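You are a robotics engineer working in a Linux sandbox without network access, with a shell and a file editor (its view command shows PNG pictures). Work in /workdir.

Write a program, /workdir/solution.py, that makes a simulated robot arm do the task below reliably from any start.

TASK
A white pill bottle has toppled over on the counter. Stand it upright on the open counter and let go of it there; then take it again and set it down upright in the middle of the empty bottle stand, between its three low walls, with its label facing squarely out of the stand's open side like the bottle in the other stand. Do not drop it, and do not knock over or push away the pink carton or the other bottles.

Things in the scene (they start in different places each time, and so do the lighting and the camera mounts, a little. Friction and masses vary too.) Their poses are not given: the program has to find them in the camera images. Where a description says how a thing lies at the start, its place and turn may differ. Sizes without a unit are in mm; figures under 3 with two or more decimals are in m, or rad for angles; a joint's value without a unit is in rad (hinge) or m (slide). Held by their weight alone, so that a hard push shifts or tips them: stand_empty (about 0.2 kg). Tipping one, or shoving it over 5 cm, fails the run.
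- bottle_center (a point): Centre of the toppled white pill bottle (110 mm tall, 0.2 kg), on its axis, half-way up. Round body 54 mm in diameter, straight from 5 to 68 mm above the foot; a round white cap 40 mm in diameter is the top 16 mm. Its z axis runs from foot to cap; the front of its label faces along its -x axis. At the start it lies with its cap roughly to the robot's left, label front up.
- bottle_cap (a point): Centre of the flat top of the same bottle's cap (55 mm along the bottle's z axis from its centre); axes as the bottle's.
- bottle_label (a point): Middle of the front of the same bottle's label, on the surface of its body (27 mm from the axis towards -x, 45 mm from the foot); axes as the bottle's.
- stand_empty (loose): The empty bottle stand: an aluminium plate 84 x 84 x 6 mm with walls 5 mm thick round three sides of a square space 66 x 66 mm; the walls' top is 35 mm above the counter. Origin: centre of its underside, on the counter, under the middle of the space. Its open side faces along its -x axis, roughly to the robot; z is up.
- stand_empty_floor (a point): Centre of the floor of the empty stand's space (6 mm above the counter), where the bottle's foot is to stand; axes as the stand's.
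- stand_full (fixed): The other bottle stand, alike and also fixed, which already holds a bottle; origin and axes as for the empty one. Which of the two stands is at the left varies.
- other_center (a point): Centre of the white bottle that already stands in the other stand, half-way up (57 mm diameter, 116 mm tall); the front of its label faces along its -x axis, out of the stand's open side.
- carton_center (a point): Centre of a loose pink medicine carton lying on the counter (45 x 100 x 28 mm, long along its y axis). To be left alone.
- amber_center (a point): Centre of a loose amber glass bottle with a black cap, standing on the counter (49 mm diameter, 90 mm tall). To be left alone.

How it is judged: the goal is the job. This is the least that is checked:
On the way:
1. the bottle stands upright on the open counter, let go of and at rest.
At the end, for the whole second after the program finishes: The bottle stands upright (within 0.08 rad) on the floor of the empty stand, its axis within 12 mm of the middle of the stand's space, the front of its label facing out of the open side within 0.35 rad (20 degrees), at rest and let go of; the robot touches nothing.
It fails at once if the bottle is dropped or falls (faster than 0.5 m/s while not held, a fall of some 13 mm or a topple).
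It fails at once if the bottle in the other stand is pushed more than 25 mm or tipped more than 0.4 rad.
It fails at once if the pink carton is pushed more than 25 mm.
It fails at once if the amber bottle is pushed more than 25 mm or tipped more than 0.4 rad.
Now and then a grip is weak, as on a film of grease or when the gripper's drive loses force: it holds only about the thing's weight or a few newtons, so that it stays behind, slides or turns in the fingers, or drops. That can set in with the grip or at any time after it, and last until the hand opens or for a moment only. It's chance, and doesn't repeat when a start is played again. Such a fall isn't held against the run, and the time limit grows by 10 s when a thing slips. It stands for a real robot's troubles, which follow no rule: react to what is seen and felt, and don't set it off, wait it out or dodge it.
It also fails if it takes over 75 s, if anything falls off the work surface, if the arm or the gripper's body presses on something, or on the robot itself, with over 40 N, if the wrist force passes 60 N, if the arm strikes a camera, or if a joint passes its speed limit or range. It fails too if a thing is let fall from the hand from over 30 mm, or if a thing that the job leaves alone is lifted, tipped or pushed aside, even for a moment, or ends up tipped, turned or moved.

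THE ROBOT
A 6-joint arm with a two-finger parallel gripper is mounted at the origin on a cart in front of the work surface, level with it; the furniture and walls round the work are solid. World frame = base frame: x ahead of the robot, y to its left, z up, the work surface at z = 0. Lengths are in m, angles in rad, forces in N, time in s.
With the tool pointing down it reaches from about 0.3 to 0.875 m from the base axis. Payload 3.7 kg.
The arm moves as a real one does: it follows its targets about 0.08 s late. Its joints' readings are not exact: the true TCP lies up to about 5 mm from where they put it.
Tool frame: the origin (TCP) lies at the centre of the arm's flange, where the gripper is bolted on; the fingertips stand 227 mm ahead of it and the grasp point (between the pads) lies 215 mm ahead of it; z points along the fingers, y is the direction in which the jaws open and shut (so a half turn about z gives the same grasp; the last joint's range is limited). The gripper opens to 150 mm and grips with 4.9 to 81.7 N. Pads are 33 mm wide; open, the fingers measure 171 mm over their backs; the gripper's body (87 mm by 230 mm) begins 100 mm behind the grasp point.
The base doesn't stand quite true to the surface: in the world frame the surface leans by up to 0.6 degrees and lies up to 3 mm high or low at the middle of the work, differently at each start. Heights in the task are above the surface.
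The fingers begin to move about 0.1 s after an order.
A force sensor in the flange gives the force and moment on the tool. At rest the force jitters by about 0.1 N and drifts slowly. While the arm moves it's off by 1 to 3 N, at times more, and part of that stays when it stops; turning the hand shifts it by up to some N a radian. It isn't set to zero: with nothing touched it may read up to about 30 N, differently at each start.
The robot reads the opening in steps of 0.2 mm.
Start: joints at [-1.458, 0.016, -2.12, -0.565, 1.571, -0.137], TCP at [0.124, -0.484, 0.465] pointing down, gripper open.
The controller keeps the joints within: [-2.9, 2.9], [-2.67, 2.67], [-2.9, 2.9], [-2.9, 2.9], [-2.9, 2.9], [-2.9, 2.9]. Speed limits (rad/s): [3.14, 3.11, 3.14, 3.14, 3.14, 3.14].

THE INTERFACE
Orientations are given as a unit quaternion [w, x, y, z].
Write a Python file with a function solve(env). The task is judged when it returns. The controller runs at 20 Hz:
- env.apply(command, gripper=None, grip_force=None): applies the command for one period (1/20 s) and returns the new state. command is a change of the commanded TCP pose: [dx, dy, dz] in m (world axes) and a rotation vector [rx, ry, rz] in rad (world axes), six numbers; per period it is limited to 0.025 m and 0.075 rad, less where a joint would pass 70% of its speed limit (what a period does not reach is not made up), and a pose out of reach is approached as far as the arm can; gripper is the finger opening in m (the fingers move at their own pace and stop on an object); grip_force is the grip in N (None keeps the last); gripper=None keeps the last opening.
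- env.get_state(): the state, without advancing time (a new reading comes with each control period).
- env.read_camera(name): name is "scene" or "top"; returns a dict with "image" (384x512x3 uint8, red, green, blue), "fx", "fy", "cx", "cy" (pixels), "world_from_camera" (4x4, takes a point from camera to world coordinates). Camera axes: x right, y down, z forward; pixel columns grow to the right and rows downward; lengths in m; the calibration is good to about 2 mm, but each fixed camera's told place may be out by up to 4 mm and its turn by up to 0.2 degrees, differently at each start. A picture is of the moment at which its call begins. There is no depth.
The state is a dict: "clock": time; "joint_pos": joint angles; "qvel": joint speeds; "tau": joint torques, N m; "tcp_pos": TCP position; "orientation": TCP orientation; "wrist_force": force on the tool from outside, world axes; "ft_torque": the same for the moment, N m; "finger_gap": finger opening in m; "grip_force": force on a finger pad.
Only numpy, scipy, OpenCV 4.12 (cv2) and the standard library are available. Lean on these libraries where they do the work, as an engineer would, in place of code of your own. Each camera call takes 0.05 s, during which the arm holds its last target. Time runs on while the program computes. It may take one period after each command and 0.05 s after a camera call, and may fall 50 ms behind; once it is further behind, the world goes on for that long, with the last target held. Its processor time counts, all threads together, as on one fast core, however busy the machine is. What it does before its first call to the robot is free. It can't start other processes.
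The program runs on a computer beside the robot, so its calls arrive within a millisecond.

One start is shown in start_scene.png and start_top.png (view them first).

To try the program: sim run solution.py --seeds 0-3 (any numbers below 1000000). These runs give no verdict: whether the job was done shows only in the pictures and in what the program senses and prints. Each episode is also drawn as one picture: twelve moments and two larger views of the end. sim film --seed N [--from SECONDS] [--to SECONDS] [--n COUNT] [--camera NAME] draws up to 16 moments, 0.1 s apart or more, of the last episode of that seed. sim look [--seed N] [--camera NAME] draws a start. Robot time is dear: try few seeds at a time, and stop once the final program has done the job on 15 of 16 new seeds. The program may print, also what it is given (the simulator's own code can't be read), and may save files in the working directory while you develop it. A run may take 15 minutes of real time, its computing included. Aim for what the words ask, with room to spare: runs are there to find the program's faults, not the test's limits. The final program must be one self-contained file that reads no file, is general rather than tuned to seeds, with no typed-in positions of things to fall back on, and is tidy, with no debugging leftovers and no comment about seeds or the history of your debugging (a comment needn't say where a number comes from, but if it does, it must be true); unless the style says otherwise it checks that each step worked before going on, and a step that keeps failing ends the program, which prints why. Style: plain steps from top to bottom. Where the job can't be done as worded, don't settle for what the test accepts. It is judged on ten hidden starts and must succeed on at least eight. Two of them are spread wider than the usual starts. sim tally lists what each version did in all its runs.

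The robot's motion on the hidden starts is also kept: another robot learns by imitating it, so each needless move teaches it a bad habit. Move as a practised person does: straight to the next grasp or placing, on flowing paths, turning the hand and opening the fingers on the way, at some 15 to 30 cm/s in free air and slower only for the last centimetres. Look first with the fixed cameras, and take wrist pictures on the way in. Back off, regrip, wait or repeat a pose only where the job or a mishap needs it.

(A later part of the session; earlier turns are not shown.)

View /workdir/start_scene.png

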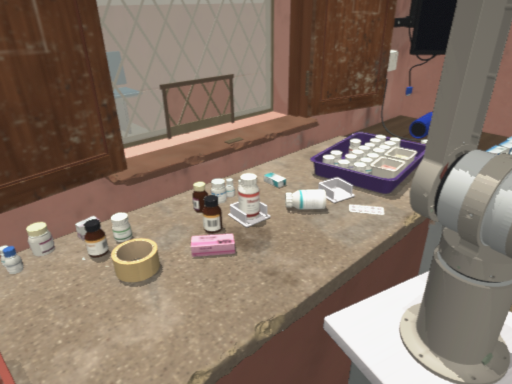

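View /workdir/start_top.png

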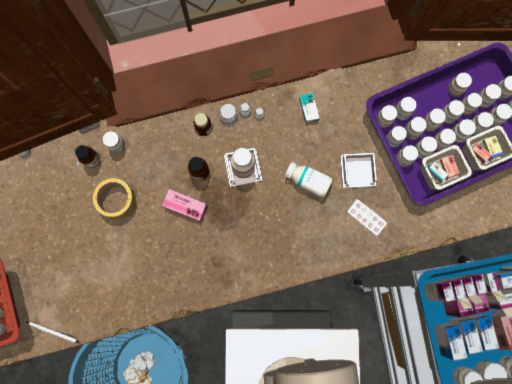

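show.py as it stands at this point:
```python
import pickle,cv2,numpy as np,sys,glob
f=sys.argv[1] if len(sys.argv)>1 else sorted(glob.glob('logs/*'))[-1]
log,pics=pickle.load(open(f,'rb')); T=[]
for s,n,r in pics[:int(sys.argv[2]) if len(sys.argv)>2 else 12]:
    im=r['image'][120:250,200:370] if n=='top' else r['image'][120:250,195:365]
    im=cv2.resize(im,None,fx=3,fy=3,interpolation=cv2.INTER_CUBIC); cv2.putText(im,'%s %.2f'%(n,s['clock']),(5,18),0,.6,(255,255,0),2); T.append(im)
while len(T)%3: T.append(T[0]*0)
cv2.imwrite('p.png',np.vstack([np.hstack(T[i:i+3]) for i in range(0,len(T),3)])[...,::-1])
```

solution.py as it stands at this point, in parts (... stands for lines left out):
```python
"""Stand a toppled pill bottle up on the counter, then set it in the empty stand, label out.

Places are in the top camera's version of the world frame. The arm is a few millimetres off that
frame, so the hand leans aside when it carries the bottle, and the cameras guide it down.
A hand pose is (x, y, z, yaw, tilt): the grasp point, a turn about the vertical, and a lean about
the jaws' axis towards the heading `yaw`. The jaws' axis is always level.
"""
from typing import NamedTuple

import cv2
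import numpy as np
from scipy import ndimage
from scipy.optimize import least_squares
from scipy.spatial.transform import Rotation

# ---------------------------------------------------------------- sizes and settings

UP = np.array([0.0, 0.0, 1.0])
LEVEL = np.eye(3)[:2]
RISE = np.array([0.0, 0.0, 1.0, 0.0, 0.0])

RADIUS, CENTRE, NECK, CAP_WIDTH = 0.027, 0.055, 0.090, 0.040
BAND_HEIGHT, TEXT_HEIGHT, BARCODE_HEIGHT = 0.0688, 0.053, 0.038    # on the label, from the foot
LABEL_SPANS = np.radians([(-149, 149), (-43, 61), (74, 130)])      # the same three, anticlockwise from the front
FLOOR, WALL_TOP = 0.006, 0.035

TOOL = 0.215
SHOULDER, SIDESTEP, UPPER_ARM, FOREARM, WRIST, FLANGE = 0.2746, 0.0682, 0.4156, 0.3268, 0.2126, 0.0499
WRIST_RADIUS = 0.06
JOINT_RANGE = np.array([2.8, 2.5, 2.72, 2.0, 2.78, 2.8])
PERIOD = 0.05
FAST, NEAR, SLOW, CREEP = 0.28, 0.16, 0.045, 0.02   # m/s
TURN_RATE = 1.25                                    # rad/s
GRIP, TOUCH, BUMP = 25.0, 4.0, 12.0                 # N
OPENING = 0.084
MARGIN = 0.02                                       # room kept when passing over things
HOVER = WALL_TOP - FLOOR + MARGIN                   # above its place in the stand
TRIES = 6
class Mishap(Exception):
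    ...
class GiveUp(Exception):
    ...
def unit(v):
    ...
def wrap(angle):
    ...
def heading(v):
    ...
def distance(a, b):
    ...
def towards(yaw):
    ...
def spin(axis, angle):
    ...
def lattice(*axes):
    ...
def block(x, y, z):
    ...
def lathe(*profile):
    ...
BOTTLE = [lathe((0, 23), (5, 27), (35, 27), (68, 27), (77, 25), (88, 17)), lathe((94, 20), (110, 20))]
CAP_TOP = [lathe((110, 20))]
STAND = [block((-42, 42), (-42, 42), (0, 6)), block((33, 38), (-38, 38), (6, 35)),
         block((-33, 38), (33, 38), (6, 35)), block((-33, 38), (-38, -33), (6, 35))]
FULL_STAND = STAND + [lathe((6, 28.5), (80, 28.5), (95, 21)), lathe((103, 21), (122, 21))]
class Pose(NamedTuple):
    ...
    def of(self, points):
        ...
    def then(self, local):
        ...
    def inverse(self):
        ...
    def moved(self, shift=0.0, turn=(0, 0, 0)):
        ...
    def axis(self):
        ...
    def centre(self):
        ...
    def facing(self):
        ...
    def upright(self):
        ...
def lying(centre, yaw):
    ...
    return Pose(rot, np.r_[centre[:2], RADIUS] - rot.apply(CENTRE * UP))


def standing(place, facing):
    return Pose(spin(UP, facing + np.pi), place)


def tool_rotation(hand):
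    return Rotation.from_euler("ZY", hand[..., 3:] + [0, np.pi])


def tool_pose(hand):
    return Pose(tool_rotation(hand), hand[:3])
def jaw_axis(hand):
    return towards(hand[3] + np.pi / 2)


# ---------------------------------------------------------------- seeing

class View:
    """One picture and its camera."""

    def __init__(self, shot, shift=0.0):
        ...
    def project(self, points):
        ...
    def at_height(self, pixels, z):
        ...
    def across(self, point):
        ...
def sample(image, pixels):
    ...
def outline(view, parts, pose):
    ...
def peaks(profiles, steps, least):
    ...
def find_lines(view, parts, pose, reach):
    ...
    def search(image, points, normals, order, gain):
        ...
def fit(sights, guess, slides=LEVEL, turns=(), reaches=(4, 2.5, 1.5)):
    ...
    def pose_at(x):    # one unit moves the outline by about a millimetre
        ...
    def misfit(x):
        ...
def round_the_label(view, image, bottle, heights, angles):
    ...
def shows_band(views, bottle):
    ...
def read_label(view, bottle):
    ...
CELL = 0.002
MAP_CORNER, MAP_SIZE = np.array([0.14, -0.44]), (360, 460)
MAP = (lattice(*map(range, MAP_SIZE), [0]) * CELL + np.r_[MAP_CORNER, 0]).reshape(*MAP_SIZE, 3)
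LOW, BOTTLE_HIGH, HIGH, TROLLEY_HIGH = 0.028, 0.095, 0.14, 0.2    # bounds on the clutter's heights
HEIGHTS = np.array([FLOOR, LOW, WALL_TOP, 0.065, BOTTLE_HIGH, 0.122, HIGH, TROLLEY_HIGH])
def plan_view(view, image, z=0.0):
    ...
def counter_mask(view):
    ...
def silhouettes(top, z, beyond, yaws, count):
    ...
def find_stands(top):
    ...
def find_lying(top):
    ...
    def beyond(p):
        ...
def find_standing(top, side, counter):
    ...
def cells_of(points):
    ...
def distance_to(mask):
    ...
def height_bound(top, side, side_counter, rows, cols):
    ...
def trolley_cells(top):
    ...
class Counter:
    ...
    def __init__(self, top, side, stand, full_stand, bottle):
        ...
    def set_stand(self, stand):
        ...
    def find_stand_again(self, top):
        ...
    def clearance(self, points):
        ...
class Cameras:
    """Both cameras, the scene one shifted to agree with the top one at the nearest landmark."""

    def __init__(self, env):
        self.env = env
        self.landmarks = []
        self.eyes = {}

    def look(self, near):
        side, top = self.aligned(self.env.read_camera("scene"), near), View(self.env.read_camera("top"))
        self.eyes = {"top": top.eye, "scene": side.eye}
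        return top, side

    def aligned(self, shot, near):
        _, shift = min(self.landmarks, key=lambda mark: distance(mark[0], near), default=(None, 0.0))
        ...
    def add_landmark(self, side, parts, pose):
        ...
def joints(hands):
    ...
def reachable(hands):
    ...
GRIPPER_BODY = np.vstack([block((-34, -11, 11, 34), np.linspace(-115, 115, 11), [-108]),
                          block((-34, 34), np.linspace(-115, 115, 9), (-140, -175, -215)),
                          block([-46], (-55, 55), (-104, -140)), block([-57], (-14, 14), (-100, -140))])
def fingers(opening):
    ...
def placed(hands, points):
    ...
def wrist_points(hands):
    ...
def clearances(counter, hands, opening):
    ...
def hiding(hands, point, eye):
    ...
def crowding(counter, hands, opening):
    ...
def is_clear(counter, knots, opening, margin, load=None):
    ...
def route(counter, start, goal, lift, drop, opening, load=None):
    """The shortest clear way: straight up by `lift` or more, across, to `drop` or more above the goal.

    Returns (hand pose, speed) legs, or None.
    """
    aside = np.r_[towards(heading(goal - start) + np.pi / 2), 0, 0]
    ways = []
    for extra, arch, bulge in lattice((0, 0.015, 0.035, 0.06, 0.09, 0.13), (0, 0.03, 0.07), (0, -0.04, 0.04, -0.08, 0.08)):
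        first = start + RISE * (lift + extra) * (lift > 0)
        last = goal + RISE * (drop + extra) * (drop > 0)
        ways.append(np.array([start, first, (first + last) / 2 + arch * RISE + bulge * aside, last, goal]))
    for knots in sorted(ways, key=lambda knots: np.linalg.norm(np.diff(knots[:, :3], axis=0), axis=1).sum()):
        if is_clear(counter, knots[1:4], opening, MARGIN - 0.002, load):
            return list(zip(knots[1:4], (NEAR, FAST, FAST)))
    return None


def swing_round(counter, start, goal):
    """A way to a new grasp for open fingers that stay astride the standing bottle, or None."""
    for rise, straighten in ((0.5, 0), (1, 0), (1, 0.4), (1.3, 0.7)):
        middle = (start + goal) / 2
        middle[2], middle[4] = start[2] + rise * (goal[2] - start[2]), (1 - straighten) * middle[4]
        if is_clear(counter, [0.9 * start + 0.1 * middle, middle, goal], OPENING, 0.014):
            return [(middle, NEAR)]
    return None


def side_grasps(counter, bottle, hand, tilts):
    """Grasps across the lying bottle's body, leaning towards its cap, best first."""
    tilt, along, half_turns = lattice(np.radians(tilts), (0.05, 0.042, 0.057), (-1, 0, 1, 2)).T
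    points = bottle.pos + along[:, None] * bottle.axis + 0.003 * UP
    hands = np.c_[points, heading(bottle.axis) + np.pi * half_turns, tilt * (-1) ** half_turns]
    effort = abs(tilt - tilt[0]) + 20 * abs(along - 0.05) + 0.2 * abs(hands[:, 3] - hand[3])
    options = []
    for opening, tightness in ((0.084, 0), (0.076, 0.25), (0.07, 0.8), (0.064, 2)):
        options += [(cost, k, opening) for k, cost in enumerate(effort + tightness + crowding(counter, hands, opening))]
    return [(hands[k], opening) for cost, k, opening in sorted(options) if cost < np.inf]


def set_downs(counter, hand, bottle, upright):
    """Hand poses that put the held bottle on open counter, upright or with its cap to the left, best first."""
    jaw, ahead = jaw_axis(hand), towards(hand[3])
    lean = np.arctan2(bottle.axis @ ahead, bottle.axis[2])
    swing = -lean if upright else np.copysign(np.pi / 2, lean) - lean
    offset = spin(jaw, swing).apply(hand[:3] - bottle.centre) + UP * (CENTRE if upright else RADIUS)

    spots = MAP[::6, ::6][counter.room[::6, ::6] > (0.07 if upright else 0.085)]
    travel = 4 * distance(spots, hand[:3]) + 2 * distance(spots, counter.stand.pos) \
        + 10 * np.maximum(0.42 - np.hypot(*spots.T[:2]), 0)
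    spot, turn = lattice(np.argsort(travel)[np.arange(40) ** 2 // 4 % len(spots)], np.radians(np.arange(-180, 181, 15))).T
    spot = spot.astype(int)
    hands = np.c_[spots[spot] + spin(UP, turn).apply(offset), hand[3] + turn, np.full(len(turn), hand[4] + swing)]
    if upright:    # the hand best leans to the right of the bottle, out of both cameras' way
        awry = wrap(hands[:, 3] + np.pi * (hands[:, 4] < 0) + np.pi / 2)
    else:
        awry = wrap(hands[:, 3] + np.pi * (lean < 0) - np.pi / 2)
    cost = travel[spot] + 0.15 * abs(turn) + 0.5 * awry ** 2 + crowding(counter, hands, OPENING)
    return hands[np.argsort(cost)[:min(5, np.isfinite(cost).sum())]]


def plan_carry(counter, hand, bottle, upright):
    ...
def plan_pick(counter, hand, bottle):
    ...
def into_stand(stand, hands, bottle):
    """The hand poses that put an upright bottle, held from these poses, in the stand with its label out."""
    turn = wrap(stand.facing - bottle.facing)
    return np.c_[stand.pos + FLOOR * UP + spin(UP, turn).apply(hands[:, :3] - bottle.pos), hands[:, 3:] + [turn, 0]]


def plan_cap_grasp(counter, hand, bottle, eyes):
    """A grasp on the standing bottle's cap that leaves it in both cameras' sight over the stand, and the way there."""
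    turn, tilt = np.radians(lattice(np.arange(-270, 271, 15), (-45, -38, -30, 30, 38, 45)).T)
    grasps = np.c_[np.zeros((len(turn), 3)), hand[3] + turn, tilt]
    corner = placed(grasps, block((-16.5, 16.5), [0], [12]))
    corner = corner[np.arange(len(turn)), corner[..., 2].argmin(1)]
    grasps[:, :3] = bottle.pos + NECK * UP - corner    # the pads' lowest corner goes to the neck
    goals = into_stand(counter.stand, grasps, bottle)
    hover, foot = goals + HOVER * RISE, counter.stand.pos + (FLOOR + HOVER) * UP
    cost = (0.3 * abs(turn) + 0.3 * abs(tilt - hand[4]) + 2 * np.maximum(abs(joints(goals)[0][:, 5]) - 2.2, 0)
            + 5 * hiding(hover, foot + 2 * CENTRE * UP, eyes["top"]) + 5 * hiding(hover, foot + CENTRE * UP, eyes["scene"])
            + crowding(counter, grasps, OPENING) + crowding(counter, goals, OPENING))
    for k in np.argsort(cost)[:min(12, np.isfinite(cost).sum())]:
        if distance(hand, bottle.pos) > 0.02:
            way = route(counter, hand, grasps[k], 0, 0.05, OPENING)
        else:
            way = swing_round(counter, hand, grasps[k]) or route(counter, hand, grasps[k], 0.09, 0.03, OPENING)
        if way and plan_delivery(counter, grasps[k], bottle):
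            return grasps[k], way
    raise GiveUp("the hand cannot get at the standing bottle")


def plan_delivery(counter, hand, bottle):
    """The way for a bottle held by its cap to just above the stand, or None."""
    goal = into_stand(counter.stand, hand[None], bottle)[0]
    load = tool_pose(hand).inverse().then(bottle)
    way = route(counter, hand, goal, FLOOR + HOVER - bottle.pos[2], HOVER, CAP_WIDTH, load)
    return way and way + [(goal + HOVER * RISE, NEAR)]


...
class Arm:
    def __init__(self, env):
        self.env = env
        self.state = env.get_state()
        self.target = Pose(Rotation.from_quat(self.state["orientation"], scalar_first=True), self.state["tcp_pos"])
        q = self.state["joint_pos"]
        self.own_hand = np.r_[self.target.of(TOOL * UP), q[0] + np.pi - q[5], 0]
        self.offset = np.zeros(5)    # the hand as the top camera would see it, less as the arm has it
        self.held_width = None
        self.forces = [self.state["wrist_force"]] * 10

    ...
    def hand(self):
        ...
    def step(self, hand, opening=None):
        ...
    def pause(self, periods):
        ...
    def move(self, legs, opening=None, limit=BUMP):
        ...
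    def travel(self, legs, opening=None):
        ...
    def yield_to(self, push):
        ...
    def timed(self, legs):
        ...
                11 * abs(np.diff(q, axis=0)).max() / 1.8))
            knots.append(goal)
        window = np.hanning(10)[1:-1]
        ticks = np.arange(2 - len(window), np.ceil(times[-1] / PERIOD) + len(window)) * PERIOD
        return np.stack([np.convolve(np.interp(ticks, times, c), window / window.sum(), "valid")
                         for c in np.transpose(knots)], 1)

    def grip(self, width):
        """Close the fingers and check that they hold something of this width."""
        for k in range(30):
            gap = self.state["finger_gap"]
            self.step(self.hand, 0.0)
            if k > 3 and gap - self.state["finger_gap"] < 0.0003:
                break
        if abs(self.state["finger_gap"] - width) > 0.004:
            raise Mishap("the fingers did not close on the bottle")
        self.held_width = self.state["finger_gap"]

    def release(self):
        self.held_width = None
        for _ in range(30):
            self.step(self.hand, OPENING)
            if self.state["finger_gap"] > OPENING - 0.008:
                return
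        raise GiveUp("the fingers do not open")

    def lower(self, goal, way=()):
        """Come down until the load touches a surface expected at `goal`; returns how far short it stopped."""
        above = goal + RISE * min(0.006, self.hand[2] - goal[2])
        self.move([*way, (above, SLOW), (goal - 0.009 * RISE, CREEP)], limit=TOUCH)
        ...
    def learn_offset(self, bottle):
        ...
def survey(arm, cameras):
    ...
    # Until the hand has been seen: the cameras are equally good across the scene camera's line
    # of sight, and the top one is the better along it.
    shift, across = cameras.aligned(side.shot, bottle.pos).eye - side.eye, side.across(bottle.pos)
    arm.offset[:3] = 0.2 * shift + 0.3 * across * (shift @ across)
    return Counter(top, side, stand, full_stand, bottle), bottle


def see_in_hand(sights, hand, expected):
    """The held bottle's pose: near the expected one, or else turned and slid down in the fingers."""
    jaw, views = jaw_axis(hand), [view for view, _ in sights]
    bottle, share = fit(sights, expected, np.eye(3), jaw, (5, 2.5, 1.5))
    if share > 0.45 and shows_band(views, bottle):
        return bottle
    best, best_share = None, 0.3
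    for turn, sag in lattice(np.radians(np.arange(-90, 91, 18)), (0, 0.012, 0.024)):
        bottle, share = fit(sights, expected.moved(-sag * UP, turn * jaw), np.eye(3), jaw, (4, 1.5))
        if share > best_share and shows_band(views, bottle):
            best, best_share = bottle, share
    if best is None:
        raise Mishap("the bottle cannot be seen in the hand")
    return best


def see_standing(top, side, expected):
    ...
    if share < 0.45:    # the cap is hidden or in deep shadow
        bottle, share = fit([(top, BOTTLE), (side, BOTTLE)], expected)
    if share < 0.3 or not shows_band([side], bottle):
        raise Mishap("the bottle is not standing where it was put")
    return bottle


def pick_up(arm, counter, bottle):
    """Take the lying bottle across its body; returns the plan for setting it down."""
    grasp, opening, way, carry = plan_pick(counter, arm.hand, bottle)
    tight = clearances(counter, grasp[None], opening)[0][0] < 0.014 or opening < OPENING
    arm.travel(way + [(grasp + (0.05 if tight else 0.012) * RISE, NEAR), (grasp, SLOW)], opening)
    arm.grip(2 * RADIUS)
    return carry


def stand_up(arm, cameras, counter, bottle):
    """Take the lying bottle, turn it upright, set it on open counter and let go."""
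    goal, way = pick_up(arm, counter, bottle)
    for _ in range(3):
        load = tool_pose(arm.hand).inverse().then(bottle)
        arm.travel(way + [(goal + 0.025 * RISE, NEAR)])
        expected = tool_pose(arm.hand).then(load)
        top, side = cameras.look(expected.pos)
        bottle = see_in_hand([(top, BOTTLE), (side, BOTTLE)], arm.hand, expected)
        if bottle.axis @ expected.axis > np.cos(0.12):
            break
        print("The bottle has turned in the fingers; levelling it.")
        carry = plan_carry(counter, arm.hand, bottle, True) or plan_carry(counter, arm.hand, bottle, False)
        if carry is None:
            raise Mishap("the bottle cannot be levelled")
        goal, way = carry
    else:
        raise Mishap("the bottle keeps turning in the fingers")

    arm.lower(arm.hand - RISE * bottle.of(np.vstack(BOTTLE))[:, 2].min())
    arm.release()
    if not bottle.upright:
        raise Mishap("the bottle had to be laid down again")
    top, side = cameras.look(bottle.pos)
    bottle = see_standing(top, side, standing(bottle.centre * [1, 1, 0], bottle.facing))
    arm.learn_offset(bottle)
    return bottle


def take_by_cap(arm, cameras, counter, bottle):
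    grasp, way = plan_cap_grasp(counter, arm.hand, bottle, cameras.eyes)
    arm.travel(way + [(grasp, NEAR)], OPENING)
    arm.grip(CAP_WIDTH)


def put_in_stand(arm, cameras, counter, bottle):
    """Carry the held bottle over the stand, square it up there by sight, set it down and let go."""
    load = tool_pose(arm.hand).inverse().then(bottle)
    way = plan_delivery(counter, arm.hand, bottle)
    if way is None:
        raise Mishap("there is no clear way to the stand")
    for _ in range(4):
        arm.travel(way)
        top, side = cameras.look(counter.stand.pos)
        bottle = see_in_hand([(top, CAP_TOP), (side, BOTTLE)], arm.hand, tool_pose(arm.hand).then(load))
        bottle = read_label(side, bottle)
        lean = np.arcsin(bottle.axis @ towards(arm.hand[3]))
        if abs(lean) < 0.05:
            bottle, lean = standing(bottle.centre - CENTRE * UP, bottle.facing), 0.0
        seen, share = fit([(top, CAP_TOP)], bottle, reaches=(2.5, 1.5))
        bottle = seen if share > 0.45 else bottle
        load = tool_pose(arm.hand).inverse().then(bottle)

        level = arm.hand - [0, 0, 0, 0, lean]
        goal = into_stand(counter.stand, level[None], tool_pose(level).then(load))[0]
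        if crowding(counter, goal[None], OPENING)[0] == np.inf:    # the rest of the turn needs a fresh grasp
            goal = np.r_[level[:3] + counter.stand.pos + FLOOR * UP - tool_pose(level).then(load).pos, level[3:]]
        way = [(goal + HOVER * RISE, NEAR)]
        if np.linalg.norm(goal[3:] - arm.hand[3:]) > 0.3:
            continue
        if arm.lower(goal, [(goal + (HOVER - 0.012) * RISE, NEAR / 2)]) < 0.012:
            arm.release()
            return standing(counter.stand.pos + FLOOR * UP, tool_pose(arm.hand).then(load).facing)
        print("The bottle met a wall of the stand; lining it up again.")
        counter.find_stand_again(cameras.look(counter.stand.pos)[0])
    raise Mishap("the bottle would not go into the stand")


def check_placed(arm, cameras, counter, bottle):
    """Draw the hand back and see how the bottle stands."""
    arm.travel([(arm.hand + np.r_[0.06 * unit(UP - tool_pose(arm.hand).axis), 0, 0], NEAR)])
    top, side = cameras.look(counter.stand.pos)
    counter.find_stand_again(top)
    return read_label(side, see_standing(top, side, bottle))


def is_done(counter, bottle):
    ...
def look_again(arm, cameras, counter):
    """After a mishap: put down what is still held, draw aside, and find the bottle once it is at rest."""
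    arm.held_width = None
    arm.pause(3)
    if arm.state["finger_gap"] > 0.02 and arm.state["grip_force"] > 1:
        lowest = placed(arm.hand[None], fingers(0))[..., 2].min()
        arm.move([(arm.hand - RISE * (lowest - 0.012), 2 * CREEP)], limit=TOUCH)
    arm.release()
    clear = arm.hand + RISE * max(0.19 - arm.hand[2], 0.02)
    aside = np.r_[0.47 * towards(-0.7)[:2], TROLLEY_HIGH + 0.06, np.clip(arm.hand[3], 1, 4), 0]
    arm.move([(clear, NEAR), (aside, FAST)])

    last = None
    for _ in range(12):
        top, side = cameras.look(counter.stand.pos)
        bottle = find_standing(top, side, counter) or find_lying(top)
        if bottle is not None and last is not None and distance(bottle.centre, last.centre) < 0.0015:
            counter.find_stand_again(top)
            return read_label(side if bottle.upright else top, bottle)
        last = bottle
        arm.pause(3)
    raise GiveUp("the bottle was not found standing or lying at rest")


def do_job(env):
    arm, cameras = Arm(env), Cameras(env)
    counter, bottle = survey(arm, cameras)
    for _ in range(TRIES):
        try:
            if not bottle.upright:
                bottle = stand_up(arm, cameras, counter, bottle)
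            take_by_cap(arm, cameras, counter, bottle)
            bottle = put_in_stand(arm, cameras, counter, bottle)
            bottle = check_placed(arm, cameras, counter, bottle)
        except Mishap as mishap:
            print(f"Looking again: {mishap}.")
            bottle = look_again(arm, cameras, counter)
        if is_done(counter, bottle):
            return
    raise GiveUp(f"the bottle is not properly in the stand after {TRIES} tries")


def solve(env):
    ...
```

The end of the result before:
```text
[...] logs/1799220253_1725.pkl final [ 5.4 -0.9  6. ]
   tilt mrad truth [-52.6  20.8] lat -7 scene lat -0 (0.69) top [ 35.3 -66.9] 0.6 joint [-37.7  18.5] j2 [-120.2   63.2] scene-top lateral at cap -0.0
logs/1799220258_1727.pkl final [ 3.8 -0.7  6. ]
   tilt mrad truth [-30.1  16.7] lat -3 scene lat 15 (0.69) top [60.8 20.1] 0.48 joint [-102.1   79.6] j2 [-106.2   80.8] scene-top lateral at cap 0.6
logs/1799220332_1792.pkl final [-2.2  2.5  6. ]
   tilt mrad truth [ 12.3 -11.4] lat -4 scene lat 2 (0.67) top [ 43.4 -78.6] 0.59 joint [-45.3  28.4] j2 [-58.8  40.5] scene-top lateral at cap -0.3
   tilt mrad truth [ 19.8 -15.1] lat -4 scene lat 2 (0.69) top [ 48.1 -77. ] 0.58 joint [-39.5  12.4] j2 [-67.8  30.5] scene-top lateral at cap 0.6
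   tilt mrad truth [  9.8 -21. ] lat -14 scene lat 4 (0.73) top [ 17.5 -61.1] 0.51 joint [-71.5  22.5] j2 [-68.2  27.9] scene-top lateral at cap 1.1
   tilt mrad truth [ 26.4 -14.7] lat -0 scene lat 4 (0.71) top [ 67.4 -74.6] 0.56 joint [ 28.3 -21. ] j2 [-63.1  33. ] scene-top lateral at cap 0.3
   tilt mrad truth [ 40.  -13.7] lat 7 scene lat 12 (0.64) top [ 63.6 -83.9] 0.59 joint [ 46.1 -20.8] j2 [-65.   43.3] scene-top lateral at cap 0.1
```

```bash
cd /workdir; python3 show.py logs/1799220252_1724.pkl 10; python3 - <<'E'
exec(open('/workdir/ed.py').read())
rep('''A hand pose is (x, y, z, yaw, tilt): the grasp point, a turn about the vertical, and a lean about
the jaws' axis towards the heading `yaw`. The jaws' axis is always level.''','''A hand pose is (x, y, z, yaw, tilt, roll): the grasp point, a turn about the vertical, a lean about
the jaws' axis towards the heading `yaw`, and a slight slope of the jaws' axis.''')
rep("RISE = np.array([0.0, 0.0, 1.0, 0.0, 0.0])","RISE = np.eye(6)[2]")
rep('Rotation.from_euler("ZY", hand[..., 3:] + [0, np.pi])','Rotation.from_euler("ZXY", hand[..., [3, 5, 4]] + [0, 0, np.pi])')
rep('''def tool_rotation(''','''def hand_poses(points, yaw, tilt):
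    return np.stack(np.broadcast_arrays(*np.transpose(points), yaw, tilt, 0.0), -1)


def tool_rotation(''')
rep('''    return towards(hand[3] + np.pi / 2)
''','''    return towards(hand[3] + np.pi / 2)


def levelled(hand, bottle):
    """The hand pose and the held, nearly upright bottle after turning the hand to make it plumb."""
    tilt, roll = np.arcsin([-bottle.axis @ towards(hand[3]), bottle.axis @ jaw_axis(hand)])
    level = hand + [0, 0, 0, 0, tilt, roll]
    return level, tool_pose(level).then(tool_pose(hand).inverse().then(bottle))
''')
rep("aside = np.r_[towards(heading(goal - start) + np.pi / 2), 0, 0]","aside = hand_poses(towards(heading(goal - start) + np.pi / 2), 0, 0)")
rep("hands = np.c_[points, heading(bottle.axis) + np.pi * half_turns, tilt * (-1) ** half_turns]","hands = hand_poses(points, heading(bottle.axis) + np.pi * half_turns, tilt * (-1) ** half_turns)")
rep("hands = np.c_[spots[spot] + spin(UP, turn).apply(offset), hand[3] + turn, np.full(len(turn), hand[4] + swing)]","hands = hand_poses(spots[spot] + spin(UP, turn).apply(offset), hand[3] + turn, hand[4] + swing)")
rep("hands[:, 3:] + [turn, 0]]","hands[:, 3:] + [turn, 0, 0]]")
rep("grasps = np.c_[np.zeros((len(turn), 3)), hand[3] + turn, tilt]","grasps = hand_poses(np.zeros(3), hand[3] + turn, tilt)")
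rep("    goal = into_stand(counter.stand, hand[None], bottle)[0]\n","    level, plumb = levelled(hand, bottle)\n    goal = into_stand(counter.stand, level[None], plumb)[0]\n")
rep("np.r_[self.target.of(TOOL * UP), q[0] + np.pi - q[5], 0]","hand_poses(self.target.of(TOOL * UP), q[0] + np.pi - q[5], 0)")
rep("np.zeros(5) ","np.zeros(6) ")
rep("np.r_[0.06 * unit(UP - tool_pose(arm.hand).axis), 0, 0]","hand_poses(0.06 * unit(UP - tool_pose(arm.hand).axis), 0, 0)")
rep("np.r_[0.47 * towards(-0.7)[:2], TROLLEY_HIGH + 0.06, np.clip(arm.hand[3], 1, 4), 0]","hand_poses(0.47 * towards(-0.7) + (TROLLEY_HIGH + 0.06) * UP, np.clip(arm.hand[3], 1, 4), 0)")
rep('''def take_by_cap(arm, cameras, counter, bottle):
''','''def take_by_cap(arm, cameras, counter, bottle):
    """Take the standing bottle by its cap; returns its pose in the fingers, which may tip it a little."""
''')
rep('''    arm.grip(CAP_WIDTH)
''','''    arm.grip(CAP_WIDTH)
    side, jaw = cameras.side(bottle.pos), jaw_axis(grasp)
    if abs(jaw @ side.across(bottle.pos)) > 0.6:    # otherwise the scene camera cannot tell
        tipped, share = fit([(side, BOTTLE)], bottle, [jaw, UP], towards(grasp[3]))
        if share > 0.4:
            return Pose(tipped.rot, bottle.pos)
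    return bottle
''')
rep("            take_by_cap(","            bottle = take_by_cap(")
rep('''    def look(self, near):
        side, top = self.aligned(self.env.read_camera("scene"), near), View''','''    def side(self, near):
        return self.aligned(self.env.read_camera("scene"), near)

    def look(self, near):
        side, top = self.side(near), View''')
sub("        bottle = see_in_hand([(top, CAP_TOP), (side, BOTTLE)]","        way = [(goal + HOVER",'''        expected = tool_pose(arm.hand).then(load)
        bottle = see_in_hand([(top, CAP_TOP), (side, BOTTLE)], arm.hand, expected, 0.3)
        if bottle.axis @ expected.axis > np.cos(0.04):    # too slight to be told from a shadow
            bottle = expected.moved(bottle.centre - expected.centre)
        seen, share = fit([(top, CAP_TOP)], bottle, reaches=(2.5, 1.5))
        bottle = read_label(side, seen if share > 0.45 else bottle)
        load = tool_pose(arm.hand).inverse().then(bottle)

        level, bottle = levelled(arm.hand, bottle)
        goal = into_stand(counter.stand, level[None], bottle)[0]
        if crowding(counter, goal[None], OPENING)[0] == np.inf:    # the rest of the turn needs a fresh grasp
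            goal = into_stand(standing(counter.stand.pos, bottle.facing), level[None], bottle)[0]
''')
rep("def see_in_hand(sights, hand, expected):","def see_in_hand(sights, hand, expected, enough):")
rep("if share > 0.45 and shows_band(views, bottle):\n        return bottle","if share > enough and shows_band(views, bottle):\n        return bottle")
rep("(side, BOTTLE)], arm.hand, expected)","(side, BOTTLE)], arm.hand, expected, 0.5)")
save()
E
cat solution.py wrap_tail.py > dev.py; sim run dev.py --seeds 0,8,3,9
```

View /workdir/p.png

```text
seed 0: ran (15.89 s, 0.29 s of it while the program computed)
  peaks (forces smoothed over 0.04 s; joint_speed as a share of its limit): {'wrist_N': 8.64, 'joint_speed': 0.46}
  printed:
          label turned 0.288
     0.34 survey pos [ 0.4492 -0.1033  0.027 ] axis [0.2484 0.9687 0.    ] facing -0.251 STAND pos [0.5643 0.0308 0.    ] axis [0. 0. 1.] facing -3.004
     3.94 grip gap 0.0524 force 25.0 hand [ 0.4616 -0.0548  0.03    1.3198  0.7854  0.    ]
     5.94 see_in_hand pos [ 0.4651 -0.0623  0.0275] axis [0.0041 0.0159 0.9999] facing -1.534
     6.99 lower short by 1.0 mm hand [ 0.4632 -0.059   0.0489  1.3198 -0.7854  0.    ]
          offset [5.0279 1.7613 0.    ]
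     7.39 stand_up pos [ 0.4647 -0.0609  0.    ] axis [0. 0. 1.] facing -1.534
     9.69 grip gap 0.0398 force 24.8 hand [ 0.4616 -0.0601  0.1102  2.8906 -0.7854  0.    ]
     9.74 take_by_cap pos [ 0.4647 -0.0609  0.    ] axis [-0.0126 -0.0491  0.9987] facing -1.533
    11.84 see_in_hand pos [0.5697 0.0242 0.0535] axis [0.0034 0.0224 0.9997] facing -3.004
          label turned -0.079
    13.39 lower short by -0.9 mm hand [ 0.5646  0.0372  0.1167  1.4988 -0.7854  0.0507]
    13.74 put_in_stand pos [0.5643 0.0308 0.006 ] axis [0. 0. 1.] facing -3.004
          label turned 0.000
    14.59 check_placed pos [0.5652 0.0316 0.006 ] axis [0. 0. 1.] facing -3.004
          vs stand: d [0.9092 0.8265 6.    ] yaw 0.000
    The bottle stands in the stand, label out.
    end 14.59 shares [0.68, 0.93, 0.69, 0.67, 0.69, 0.76, 0.95, 0.57]
    /workdir/logs/1799220534_1884.pkl
seed 8: ran (16.31 s, 0.31 s of it while the program computed)
  peaks (forces smoothed over 0.04 s; joint_speed as a share of its limit): {'wrist_N': 24.4, 'joint_speed': 0.5}
  printed:
          label turned 0.314
     0.41 survey pos [ 0.5278 -0.0444  0.027 ] axis [-0.519   0.8547  0.    ] facing 0.546 STAND pos [ 0.5796 -0.1413  0.    ] axis [0. 0. 1.] facing 3.061
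     4.11 grip gap 0.0524 force 24.9 hand [ 0.5018 -0.0017  0.03    2.1165  0.1745  0.    ]
     6.36 see_in_hand pos [0.3839 0.1382 0.0287] axis [0.0027 0.0109 0.9999] facing -1.496
     7.56 lower short by -1.0 mm hand [ 0.3798  0.1328  0.0456  1.3311 -1.3963  0.    ]
          offset [ 1.0003 -0.5404  0.    ]
     7.96 stand_up pos [ 0.384   0.1389 -0.    ] axis [0. 0. 1.] facing -1.496
     9.96 grip gap 0.0395 force 25.0 hand [ 0.3812  0.1404  0.1102  2.6401 -0.7854  0.    ]
    10.01 take_by_cap pos [ 0.384   0.1389 -0.    ] axis [-0.0049 -0.0089  0.9999] facing -1.496
    12.26 see_in_hand pos [ 0.5793 -0.1451  0.0542] axis [0.004  0.0052 1.    ] facing 3.061
          label turned -0.079
    13.81 lower short by -1.0 mm hand [ 0.5823 -0.1361  0.1159  0.9926 -0.7854  0.0102]
    14.16 put_in_stand pos [ 0.5796 -0.1413  0.006 ] axis [0. 0. 1.] facing 3.061
          label turned 0.000
    15.01 check_placed pos [ 0.5813 -0.1409  0.006 ] axis [0. 0. 1.] facing 3.061
          vs stand: d [1.7012 0.3479 6.    ] yaw 0.000
    The bottle stands in the stand, label out.
    end 15.01 shares [0.67, 1.0, 0.67, 0.81, 0.62, 0.82, 0.83, 0.54]
    /workdir/logs/1799220549_1882.pkl
seed 3: ran (17.37 s, 0.38 s of it while the program computed)
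  peaks (forces smoothed over 0.04 s; joint_speed as a share of its limit): {'wrist_N': 8.14, 'joint_speed': 0.47}
  printed:
          label turned 0.288
     0.42 survey pos [ 0.459  -0.0978  0.027 ] axis [0.1006 0.9949 0.    ] facing -0.101 STAND pos [0.5886 0.0748 0.    ] axis [0. 0. 1.] facing 2.939
     4.03 grip gap 0.0524 force 25.0 hand [ 0.464  -0.0481  0.03    1.4701  0.7854  0.    ]
     6.08 see_in_hand pos [ 0.4667 -0.0436  0.0315] axis [0.0042 0.0112 0.9999] facing -1.645
     7.22 lower short by 1.0 mm hand [ 0.463  -0.0468  0.0448  1.2083 -0.7854  0.    ]
          offset [ 1.212  -2.1271  0.    ]
     7.62 stand_up pos [ 0.4659 -0.0416 -0.    ] axis [0. 0. 1.] facing -1.645
    11.03 grip gap 0.0396 force 25.0 hand [ 0.4627 -0.0421  0.1102  3.3027 -0.7854  0.    ]
    11.07 take_by_cap pos [ 0.4659 -0.0416 -0.    ] axis [ 0.0038 -0.0231  0.9997] facing -1.645
    13.32 see_in_hand pos [0.5913 0.0673 0.0511] axis [-0.0015  0.0462  0.9989] facing 2.940
          label turned -0.105
    14.88 lower short by -2.0 mm hand [ 0.5886  0.0806  0.1184  1.71   -0.8316  0.0234]
    15.22 put_in_stand pos [0.5886 0.0748 0.006 ] axis [0. 0. 1.] facing 2.939
          label turned -0.026
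    16.07 check_placed pos [0.5892 0.0772 0.006 ] axis [0. 0. 1.] facing 2.913
          vs stand: d [0.5249 2.4021 6.    ] yaw -0.026
    The bottle stands in the stand, label out.
    end 16.07 shares [0.69, 0.98, 0.71, 0.76, 0.69, 0.9, 0.98, 0.56]
    /workdir/logs/1799220536_1880.pkl
seed 9: ran (16.29 s, 0.39 s of it while the program computed)
  peaks (forces smoothed over 0.04 s; joint_speed as a share of its limit): {'wrist_N': 9.89, 'joint_speed': 0.5}
  printed:
          label turned 0.288
     0.43 survey pos [0.4496 0.0189 0.027 ] axis [-0.348   0.9375  0.    ] facing 0.355 STAND pos [ 0.5228 -0.1792  0.    ] axis [0. 0. 1.] facing -2.888
     4.79 grip gap 0.0524 force 25.0 hand [0.4322 0.0658 0.03   1.9262 0.7854 0.    ]
     6.89 see_in_hand pos [ 0.4207 -0.009   0.0276] axis [0.0021 0.0122 0.9999] facing -1.451
     7.99 lower short by 0.2 mm hand [ 0.4157 -0.0109  0.0479  1.4026 -0.7854  0.    ]
          offset [7.016  0.9918 0.    ]
     8.39 stand_up pos [ 0.4205 -0.0073  0.    ] axis [0. 0. 1.] facing -1.451
     9.99 grip gap 0.0393 force 25.0 hand [ 0.4187 -0.0047  0.1102  2.188  -0.7854  0.    ]
    10.04 take_by_cap pos [ 0.4205 -0.0073  0.    ] axis [-0.0081 -0.0058  1.    ] facing -1.451
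    12.14 see_in_hand pos [ 0.5222 -0.1802  0.0526] axis [-0.0048 -0.0045  1.    ] facing -2.888
          label turned -0.026
    13.74 lower short by -2.7 mm hand [ 0.5277 -0.1761  0.1159  0.7771 -0.7854  0.01  ]
    14.14 put_in_stand pos [ 0.5228 -0.1792  0.006 ] axis [0. 0. 1.] facing -2.888
          label turned 0.000
    14.99 check_placed pos [ 0.5261 -0.1794  0.006 ] axis [0. 0. 1.] facing -2.888
          vs stand: d [ 3.2902 -0.2221  6.    ] yaw 0.000
    The bottle stands in the stand, label out.
    end 14.99 shares [0.63, 0.98, 0.52, 0.77, 0.39, 0.79, 0.93, 0.51]
    /workdir/logs/1799220546_1883.pkl
seed 0 drawn, picture: /workdir/pics/film_23_0.png
seed 3 drawn, picture: /workdir/pics/film_23_3.png
seed 8 drawn, picture: /workdir/pics/film_23_8.png
seed 9 drawn, picture: /workdir/pics/film_23_9.png
4 run
```

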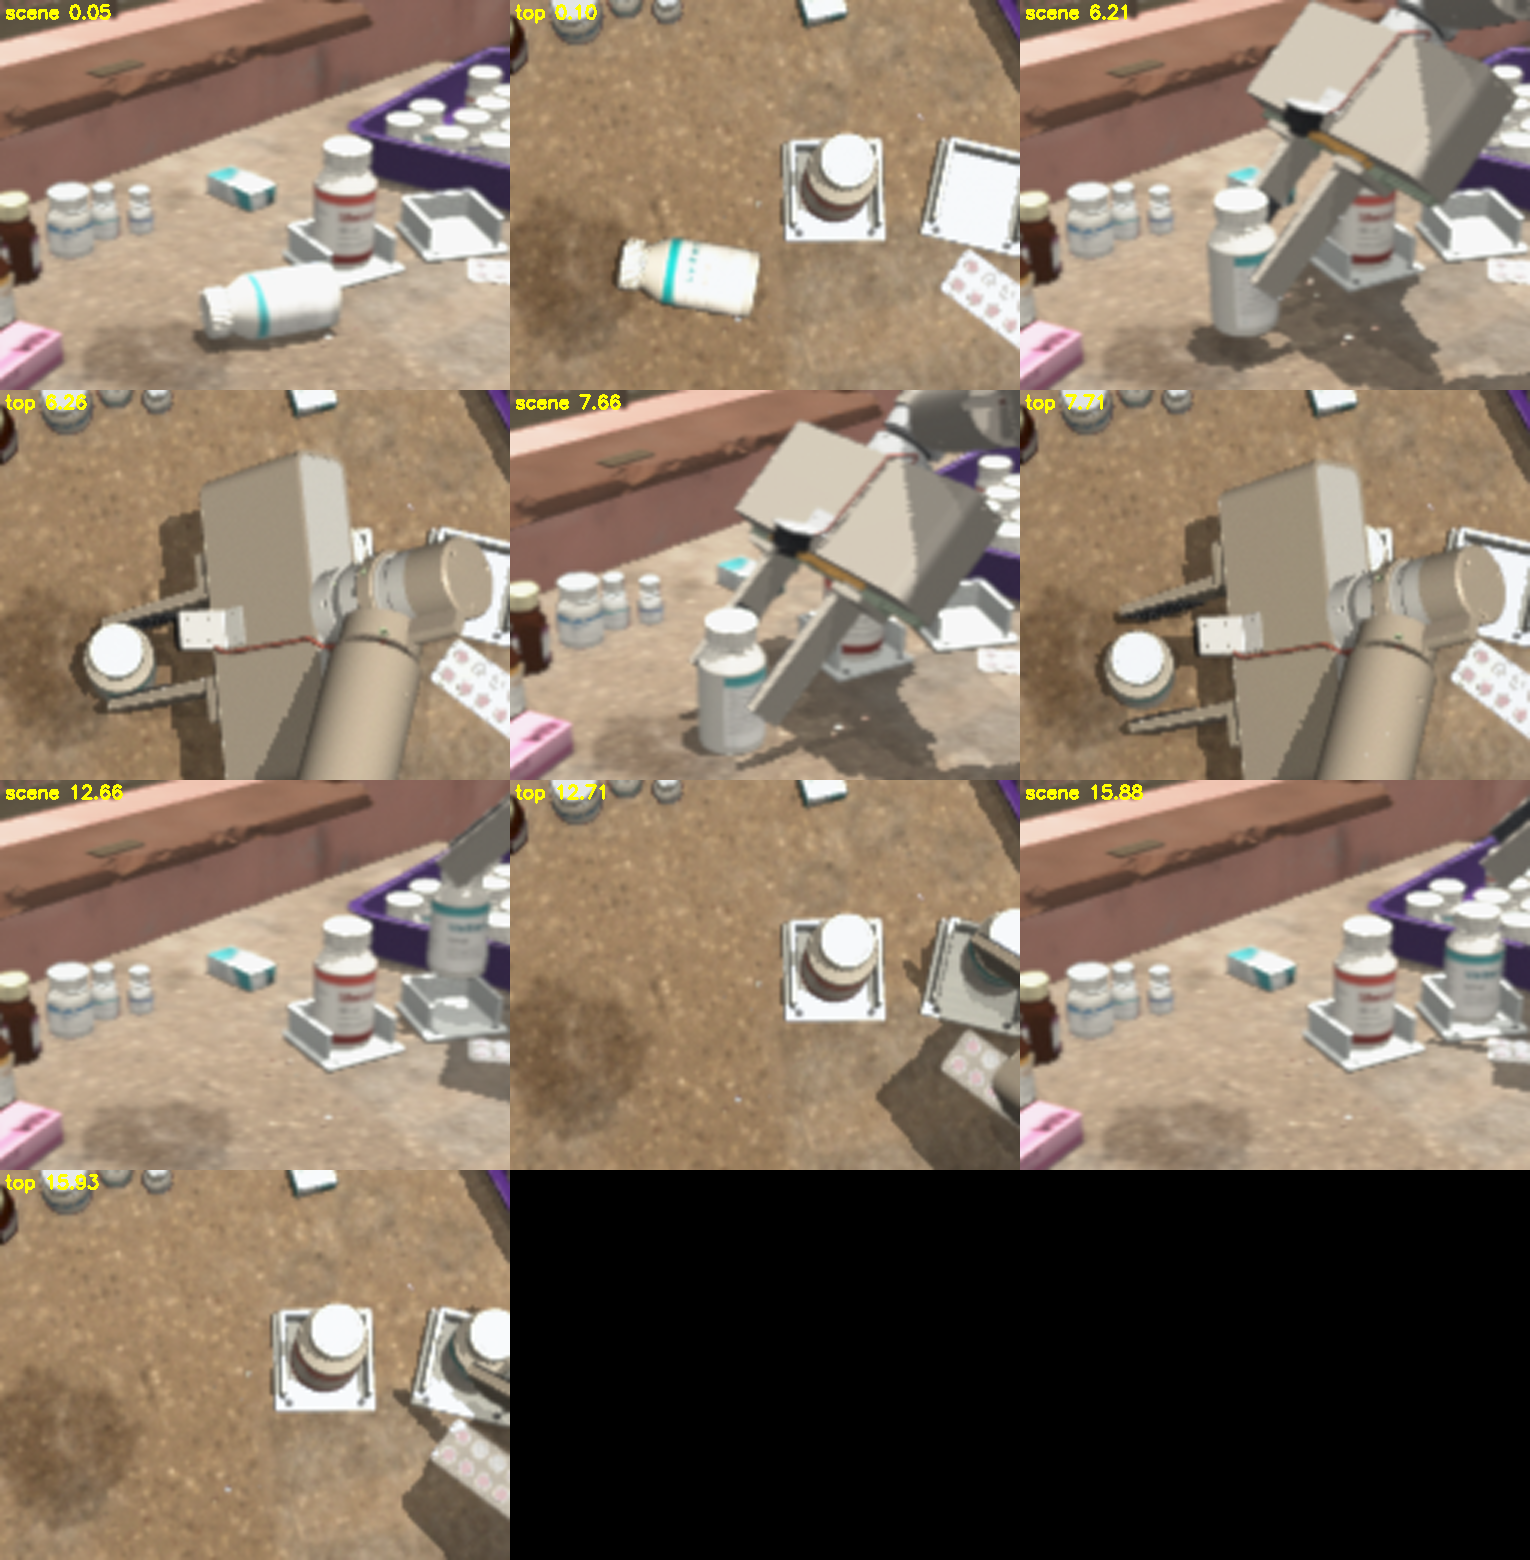

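```bash
cd /workdir; python3 - <<'E'
exec(open('/workdir/ed.py').read())
sub("    for rise, straighten in (","        if is_clear(counter, [0.9",'''    for swing, rise, straighten in ((0.5, 0.5, 0), (0.5, 1, 0), (0.25, 1, 0), (0.1, 1, 0.1), (0.5, 1.3, 0.7)):
        middle = start + (goal - start) * [swing, swing, rise, swing, swing, swing]
        middle[4] *= 1 - straighten
''')
sub("def see_in_hand","def pick_up",'''def see_in_hand(sights, hand, expected, enough):
    """The held bottle's pose: near the expected one, or else turned and slid down in the fingers."""
    jaw, views = jaw_axis(hand), [view for view, _ in sights]
    bottle, share = fit(sights, expected, np.eye(3), jaw, (5, 2.5, 1.5))
    if share > 0.6 or (share > enough and shows_band(views, bottle)):
        return bottle
    best, best_share = None, 0.3
    for turn, sag in lattice(np.radians(np.arange(-90, 91, 18)), (0, 0.012, 0.024)):
        bottle, share = fit(sights, expected.moved(-sag * UP, turn * jaw), np.eye(3), jaw, (4, 1.5))
        if share > best_share and (share > 0.5 or shows_band(views, bottle)):
            best, best_share = bottle, share
    if best is None:
        raise Mishap("the bottle cannot be seen in the hand")
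    return best


def see_standing(top, side, expected):
    """The bottle standing near where it was let go."""
    bottle, share = fit([(top, CAP_TOP)], expected)
    if share < 0.45:    # the cap is hidden or in deep shadow
        bottle, share = fit([(top, BOTTLE), (side, BOTTLE)], expected)
    seen, side_share = fit([(side, BOTTLE)], bottle, reaches=(2, 1.5))
    if share < 0.3 or not (side_share > 0.5 or shows_band([side], seen)):
        raise Mishap("the bottle is not standing where it was put")
    return bottle


def see_over_stand(top, side, hand, expected):
    """The pose of the bottle held by its cap: its place from above, its lean and label from the side."""
    bottle = see_in_hand([(top, CAP_TOP), (side, BOTTLE)], hand, expected, 0.3)
    leaning, _ = fit([(side, BOTTLE)], bottle, [side.across(bottle.pos), UP], jaw_axis(hand), (2.5, 1.5))
    rot = leaning.rot if leaning.axis @ expected.axis < np.cos(0.04) else expected.rot    # less may be shadow
    bottle = Pose(rot, bottle.centre - rot.apply(CENTRE * UP))
    seen, share = fit([(top, CAP_TOP)], bottle)
    return read_label(side, seen if share > 0.45 else bottle)


''')
sub("        expected = tool_pose(arm.hand).then(load)\n        bottle = see_in_hand([(top, CAP_TOP)","        load = tool_pose(arm.hand).inverse().then(bottle)\n\n        level",
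"        bottle = see_over_stand(top, side, arm.hand, tool_pose(arm.hand).then(load))\n")
sub("    def grip(self","    def release",'''    def grip(self, width):
        """Close the fingers and check that they firmly hold something of this width."""
        for _ in range(3):
            for k in range(30):
                gap = self.state["finger_gap"]
                self.step(self.hand, 0.0)
                if k > 3 and gap - self.state["finger_gap"] < 0.0003:
                    break
            if abs(self.state["finger_gap"] - width) > 0.005:
                raise Mishap("the fingers did not close on the bottle")
            if self.state["grip_force"] > GRIP / 2:
                self.held_width = self.state["finger_gap"]
                return
            print("The grip is weak; taking hold again.")
            self.release(width + 0.02)
        raise GiveUp("the gripper has no force")

''')
rep("def release(self):","def release(self, opening=OPENING):")
rep('''self.step(self.hand, OPENING)
            if self.state["finger_gap"] > OPENING - 0.008''','''self.step(self.hand, opening)
            if self.state["finger_gap"] > opening - 0.008''')
save()
E
python3 - <<'E'
import pickle,glob,numpy as np
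from scipy.spatial.transform import Rotation as R
np.set_printoptions(precision=4,suppress=True,linewidth=170)
log,_=pickle.load(open('/workdir/logs/1799220549_1882.pkl','rb'))
for s,c,g in log:
    t=s['clock']
    if 7.2<t<7.9 or 13.6<t<14: print('%.2f'%t,s['tcp_pos']+R.from_quat(s['orientation'],scalar_first=True).apply([0,0,.215]),s['wrist_force'].round(1),s['ft_torque'].round(2),round(s['finger_gap'],4),s['joint_pos'].round(2))
E
sim film --seed 8 --from 3.5 --to 13 --n 16
```

```text
7.21 [0.3807 0.1328 0.0508] [-1.3  1.9 -1.2] [-1.49  0.33  0.05] 0.0524 [-0.56  0.64 -2.56 -0.56  2.77  0.48]
7.26 [0.3807 0.1328 0.0497] [-0.9  1.9 -1.9] [-1.47  0.35  0.03] 0.0524 [-0.56  0.64 -2.56 -0.57  2.77  0.48]
7.31 [0.3808 0.1328 0.0488] [-0.9  2.3 -1.5] [-1.48  0.33  0.03] 0.0524 [-0.56  0.64 -2.56 -0.57  2.77  0.48]
7.36 [0.3809 0.1327 0.0479] [-1.3  1.6 -1. ] [-1.47  0.35  0.02] 0.0524 [-0.56  0.65 -2.56 -0.57  2.77  0.48]
7.41 [0.3809 0.1327 0.0469] [-1.7  1.1 -0.8] [-1.46  0.34 -0.  ] 0.0524 [-0.56  0.65 -2.56 -0.58  2.77  0.48]
7.46 [0.3809 0.1327 0.046 ] [-1.1  1.7 -0.5] [-1.48  0.35  0.02] 0.0524 [-0.56  0.66 -2.56 -0.58  2.77  0.48]
7.51 [0.3814 0.1327 0.0453] [-5.3  2.1 23.4] [ 4.04 -1.    1.1 ] 0.0524 [-0.56  0.66 -2.56 -0.59  2.78  0.48]
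7.56 [0.3822 0.1327 0.0452] [-6.5  1.1 30.5] [ 5.72 -1.52  1.15] 0.0524 [-0.56  0.66 -2.56 -0.59  2.78  0.48]
7.61 [0.3821 0.1327 0.0454] [0.6 2.3 5.5] [-0.1  -0.24 -0.34] 0.0524 [-0.56  0.66 -2.56 -0.59  2.78  0.48]
7.66 [0.3813 0.1327 0.0455] [-1.2  2.9  0.5] [-1.2   0.23  0.01] 0.0524 [-0.56  0.66 -2.56 -0.59  2.78  0.48]
7.71 [0.3811 0.1327 0.0456] [-1.4  2.6  1. ] [-1.12  0.23  0.02] 0.0561 [-0.56  0.66 -2.56 -0.58  2.78  0.48]
7.76 [0.3811 0.1327 0.0457] [-1.2  2.7  1. ] [-1.12  0.24  0.01] 0.0634 [-0.56  0.66 -2.56 -0.58  2.78  0.48]
7.81 [0.381  0.1328 0.0457] [-1.2  2.4  0.7] [-1.09  0.25  0.03] 0.0715 [-0.56  0.66 -2.56 -0.58  2.78  0.48]
7.86 [0.381  0.1328 0.0457] [-1.3  2.3  0.9] [-1.1   0.24  0.03] 0.0791 [-0.56  0.66 -2.56 -0.58  2.78  0.48]
13.61 [ 0.581  -0.1358  0.1182] [-1.4  2.5  0.6] [-0.9   0.53  0.04] 0.0395 [-0.67  0.56 -2.18 -1.07  2.35  1.44]
13.66 [ 0.581  -0.1358  0.1172] [-1.9  3.1  0.7] [-0.91  0.54  0.05] 0.0395 [-0.67  0.56 -2.18 -1.07  2.35  1.44]
13.71 [ 0.581  -0.1358  0.1163] [-1.7  2.7 -0. ] [-0.9   0.55  0.06] 0.0395 [-0.67  0.56 -2.18 -1.07  2.35  1.44]
13.76 [ 0.5813 -0.1357  0.1157] [-2.2  3.8  6. ] [0.06 0.19 0.13] 0.0395 [-0.67  0.56 -2.18 -1.08  2.35  1.44]
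13.81 [ 0.5819 -0.1356  0.1156] [-3.1  3.5 10.9] [0.69 0.1  0.31] 0.0395 [-0.67  0.57 -2.18 -1.08  2.35  1.44]
13.86 [ 0.5817 -0.1356  0.1156] [-1.7  3.3  4.9] [-0.26  0.16  0.04] 0.0395 [-0.67  0.56 -2.18 -1.08  2.35  1.44]
13.91 [ 0.5813 -0.1357  0.1157] [-1.1  3.3  2.5] [-0.62  0.26  0.01] 0.0395 [-0.67  0.56 -2.18 -1.08  2.35  1.44]
13.96 [ 0.581  -0.1357  0.1156] [-1.9  3.2  1.7] [-0.68  0.41  0.05] 0.0434 [-0.67  0.56 -2.18 -1.07  2.35  1.44]
picture: /workdir/pics/part_0_8.png
```

View /workdir/pics/part_0_8.png

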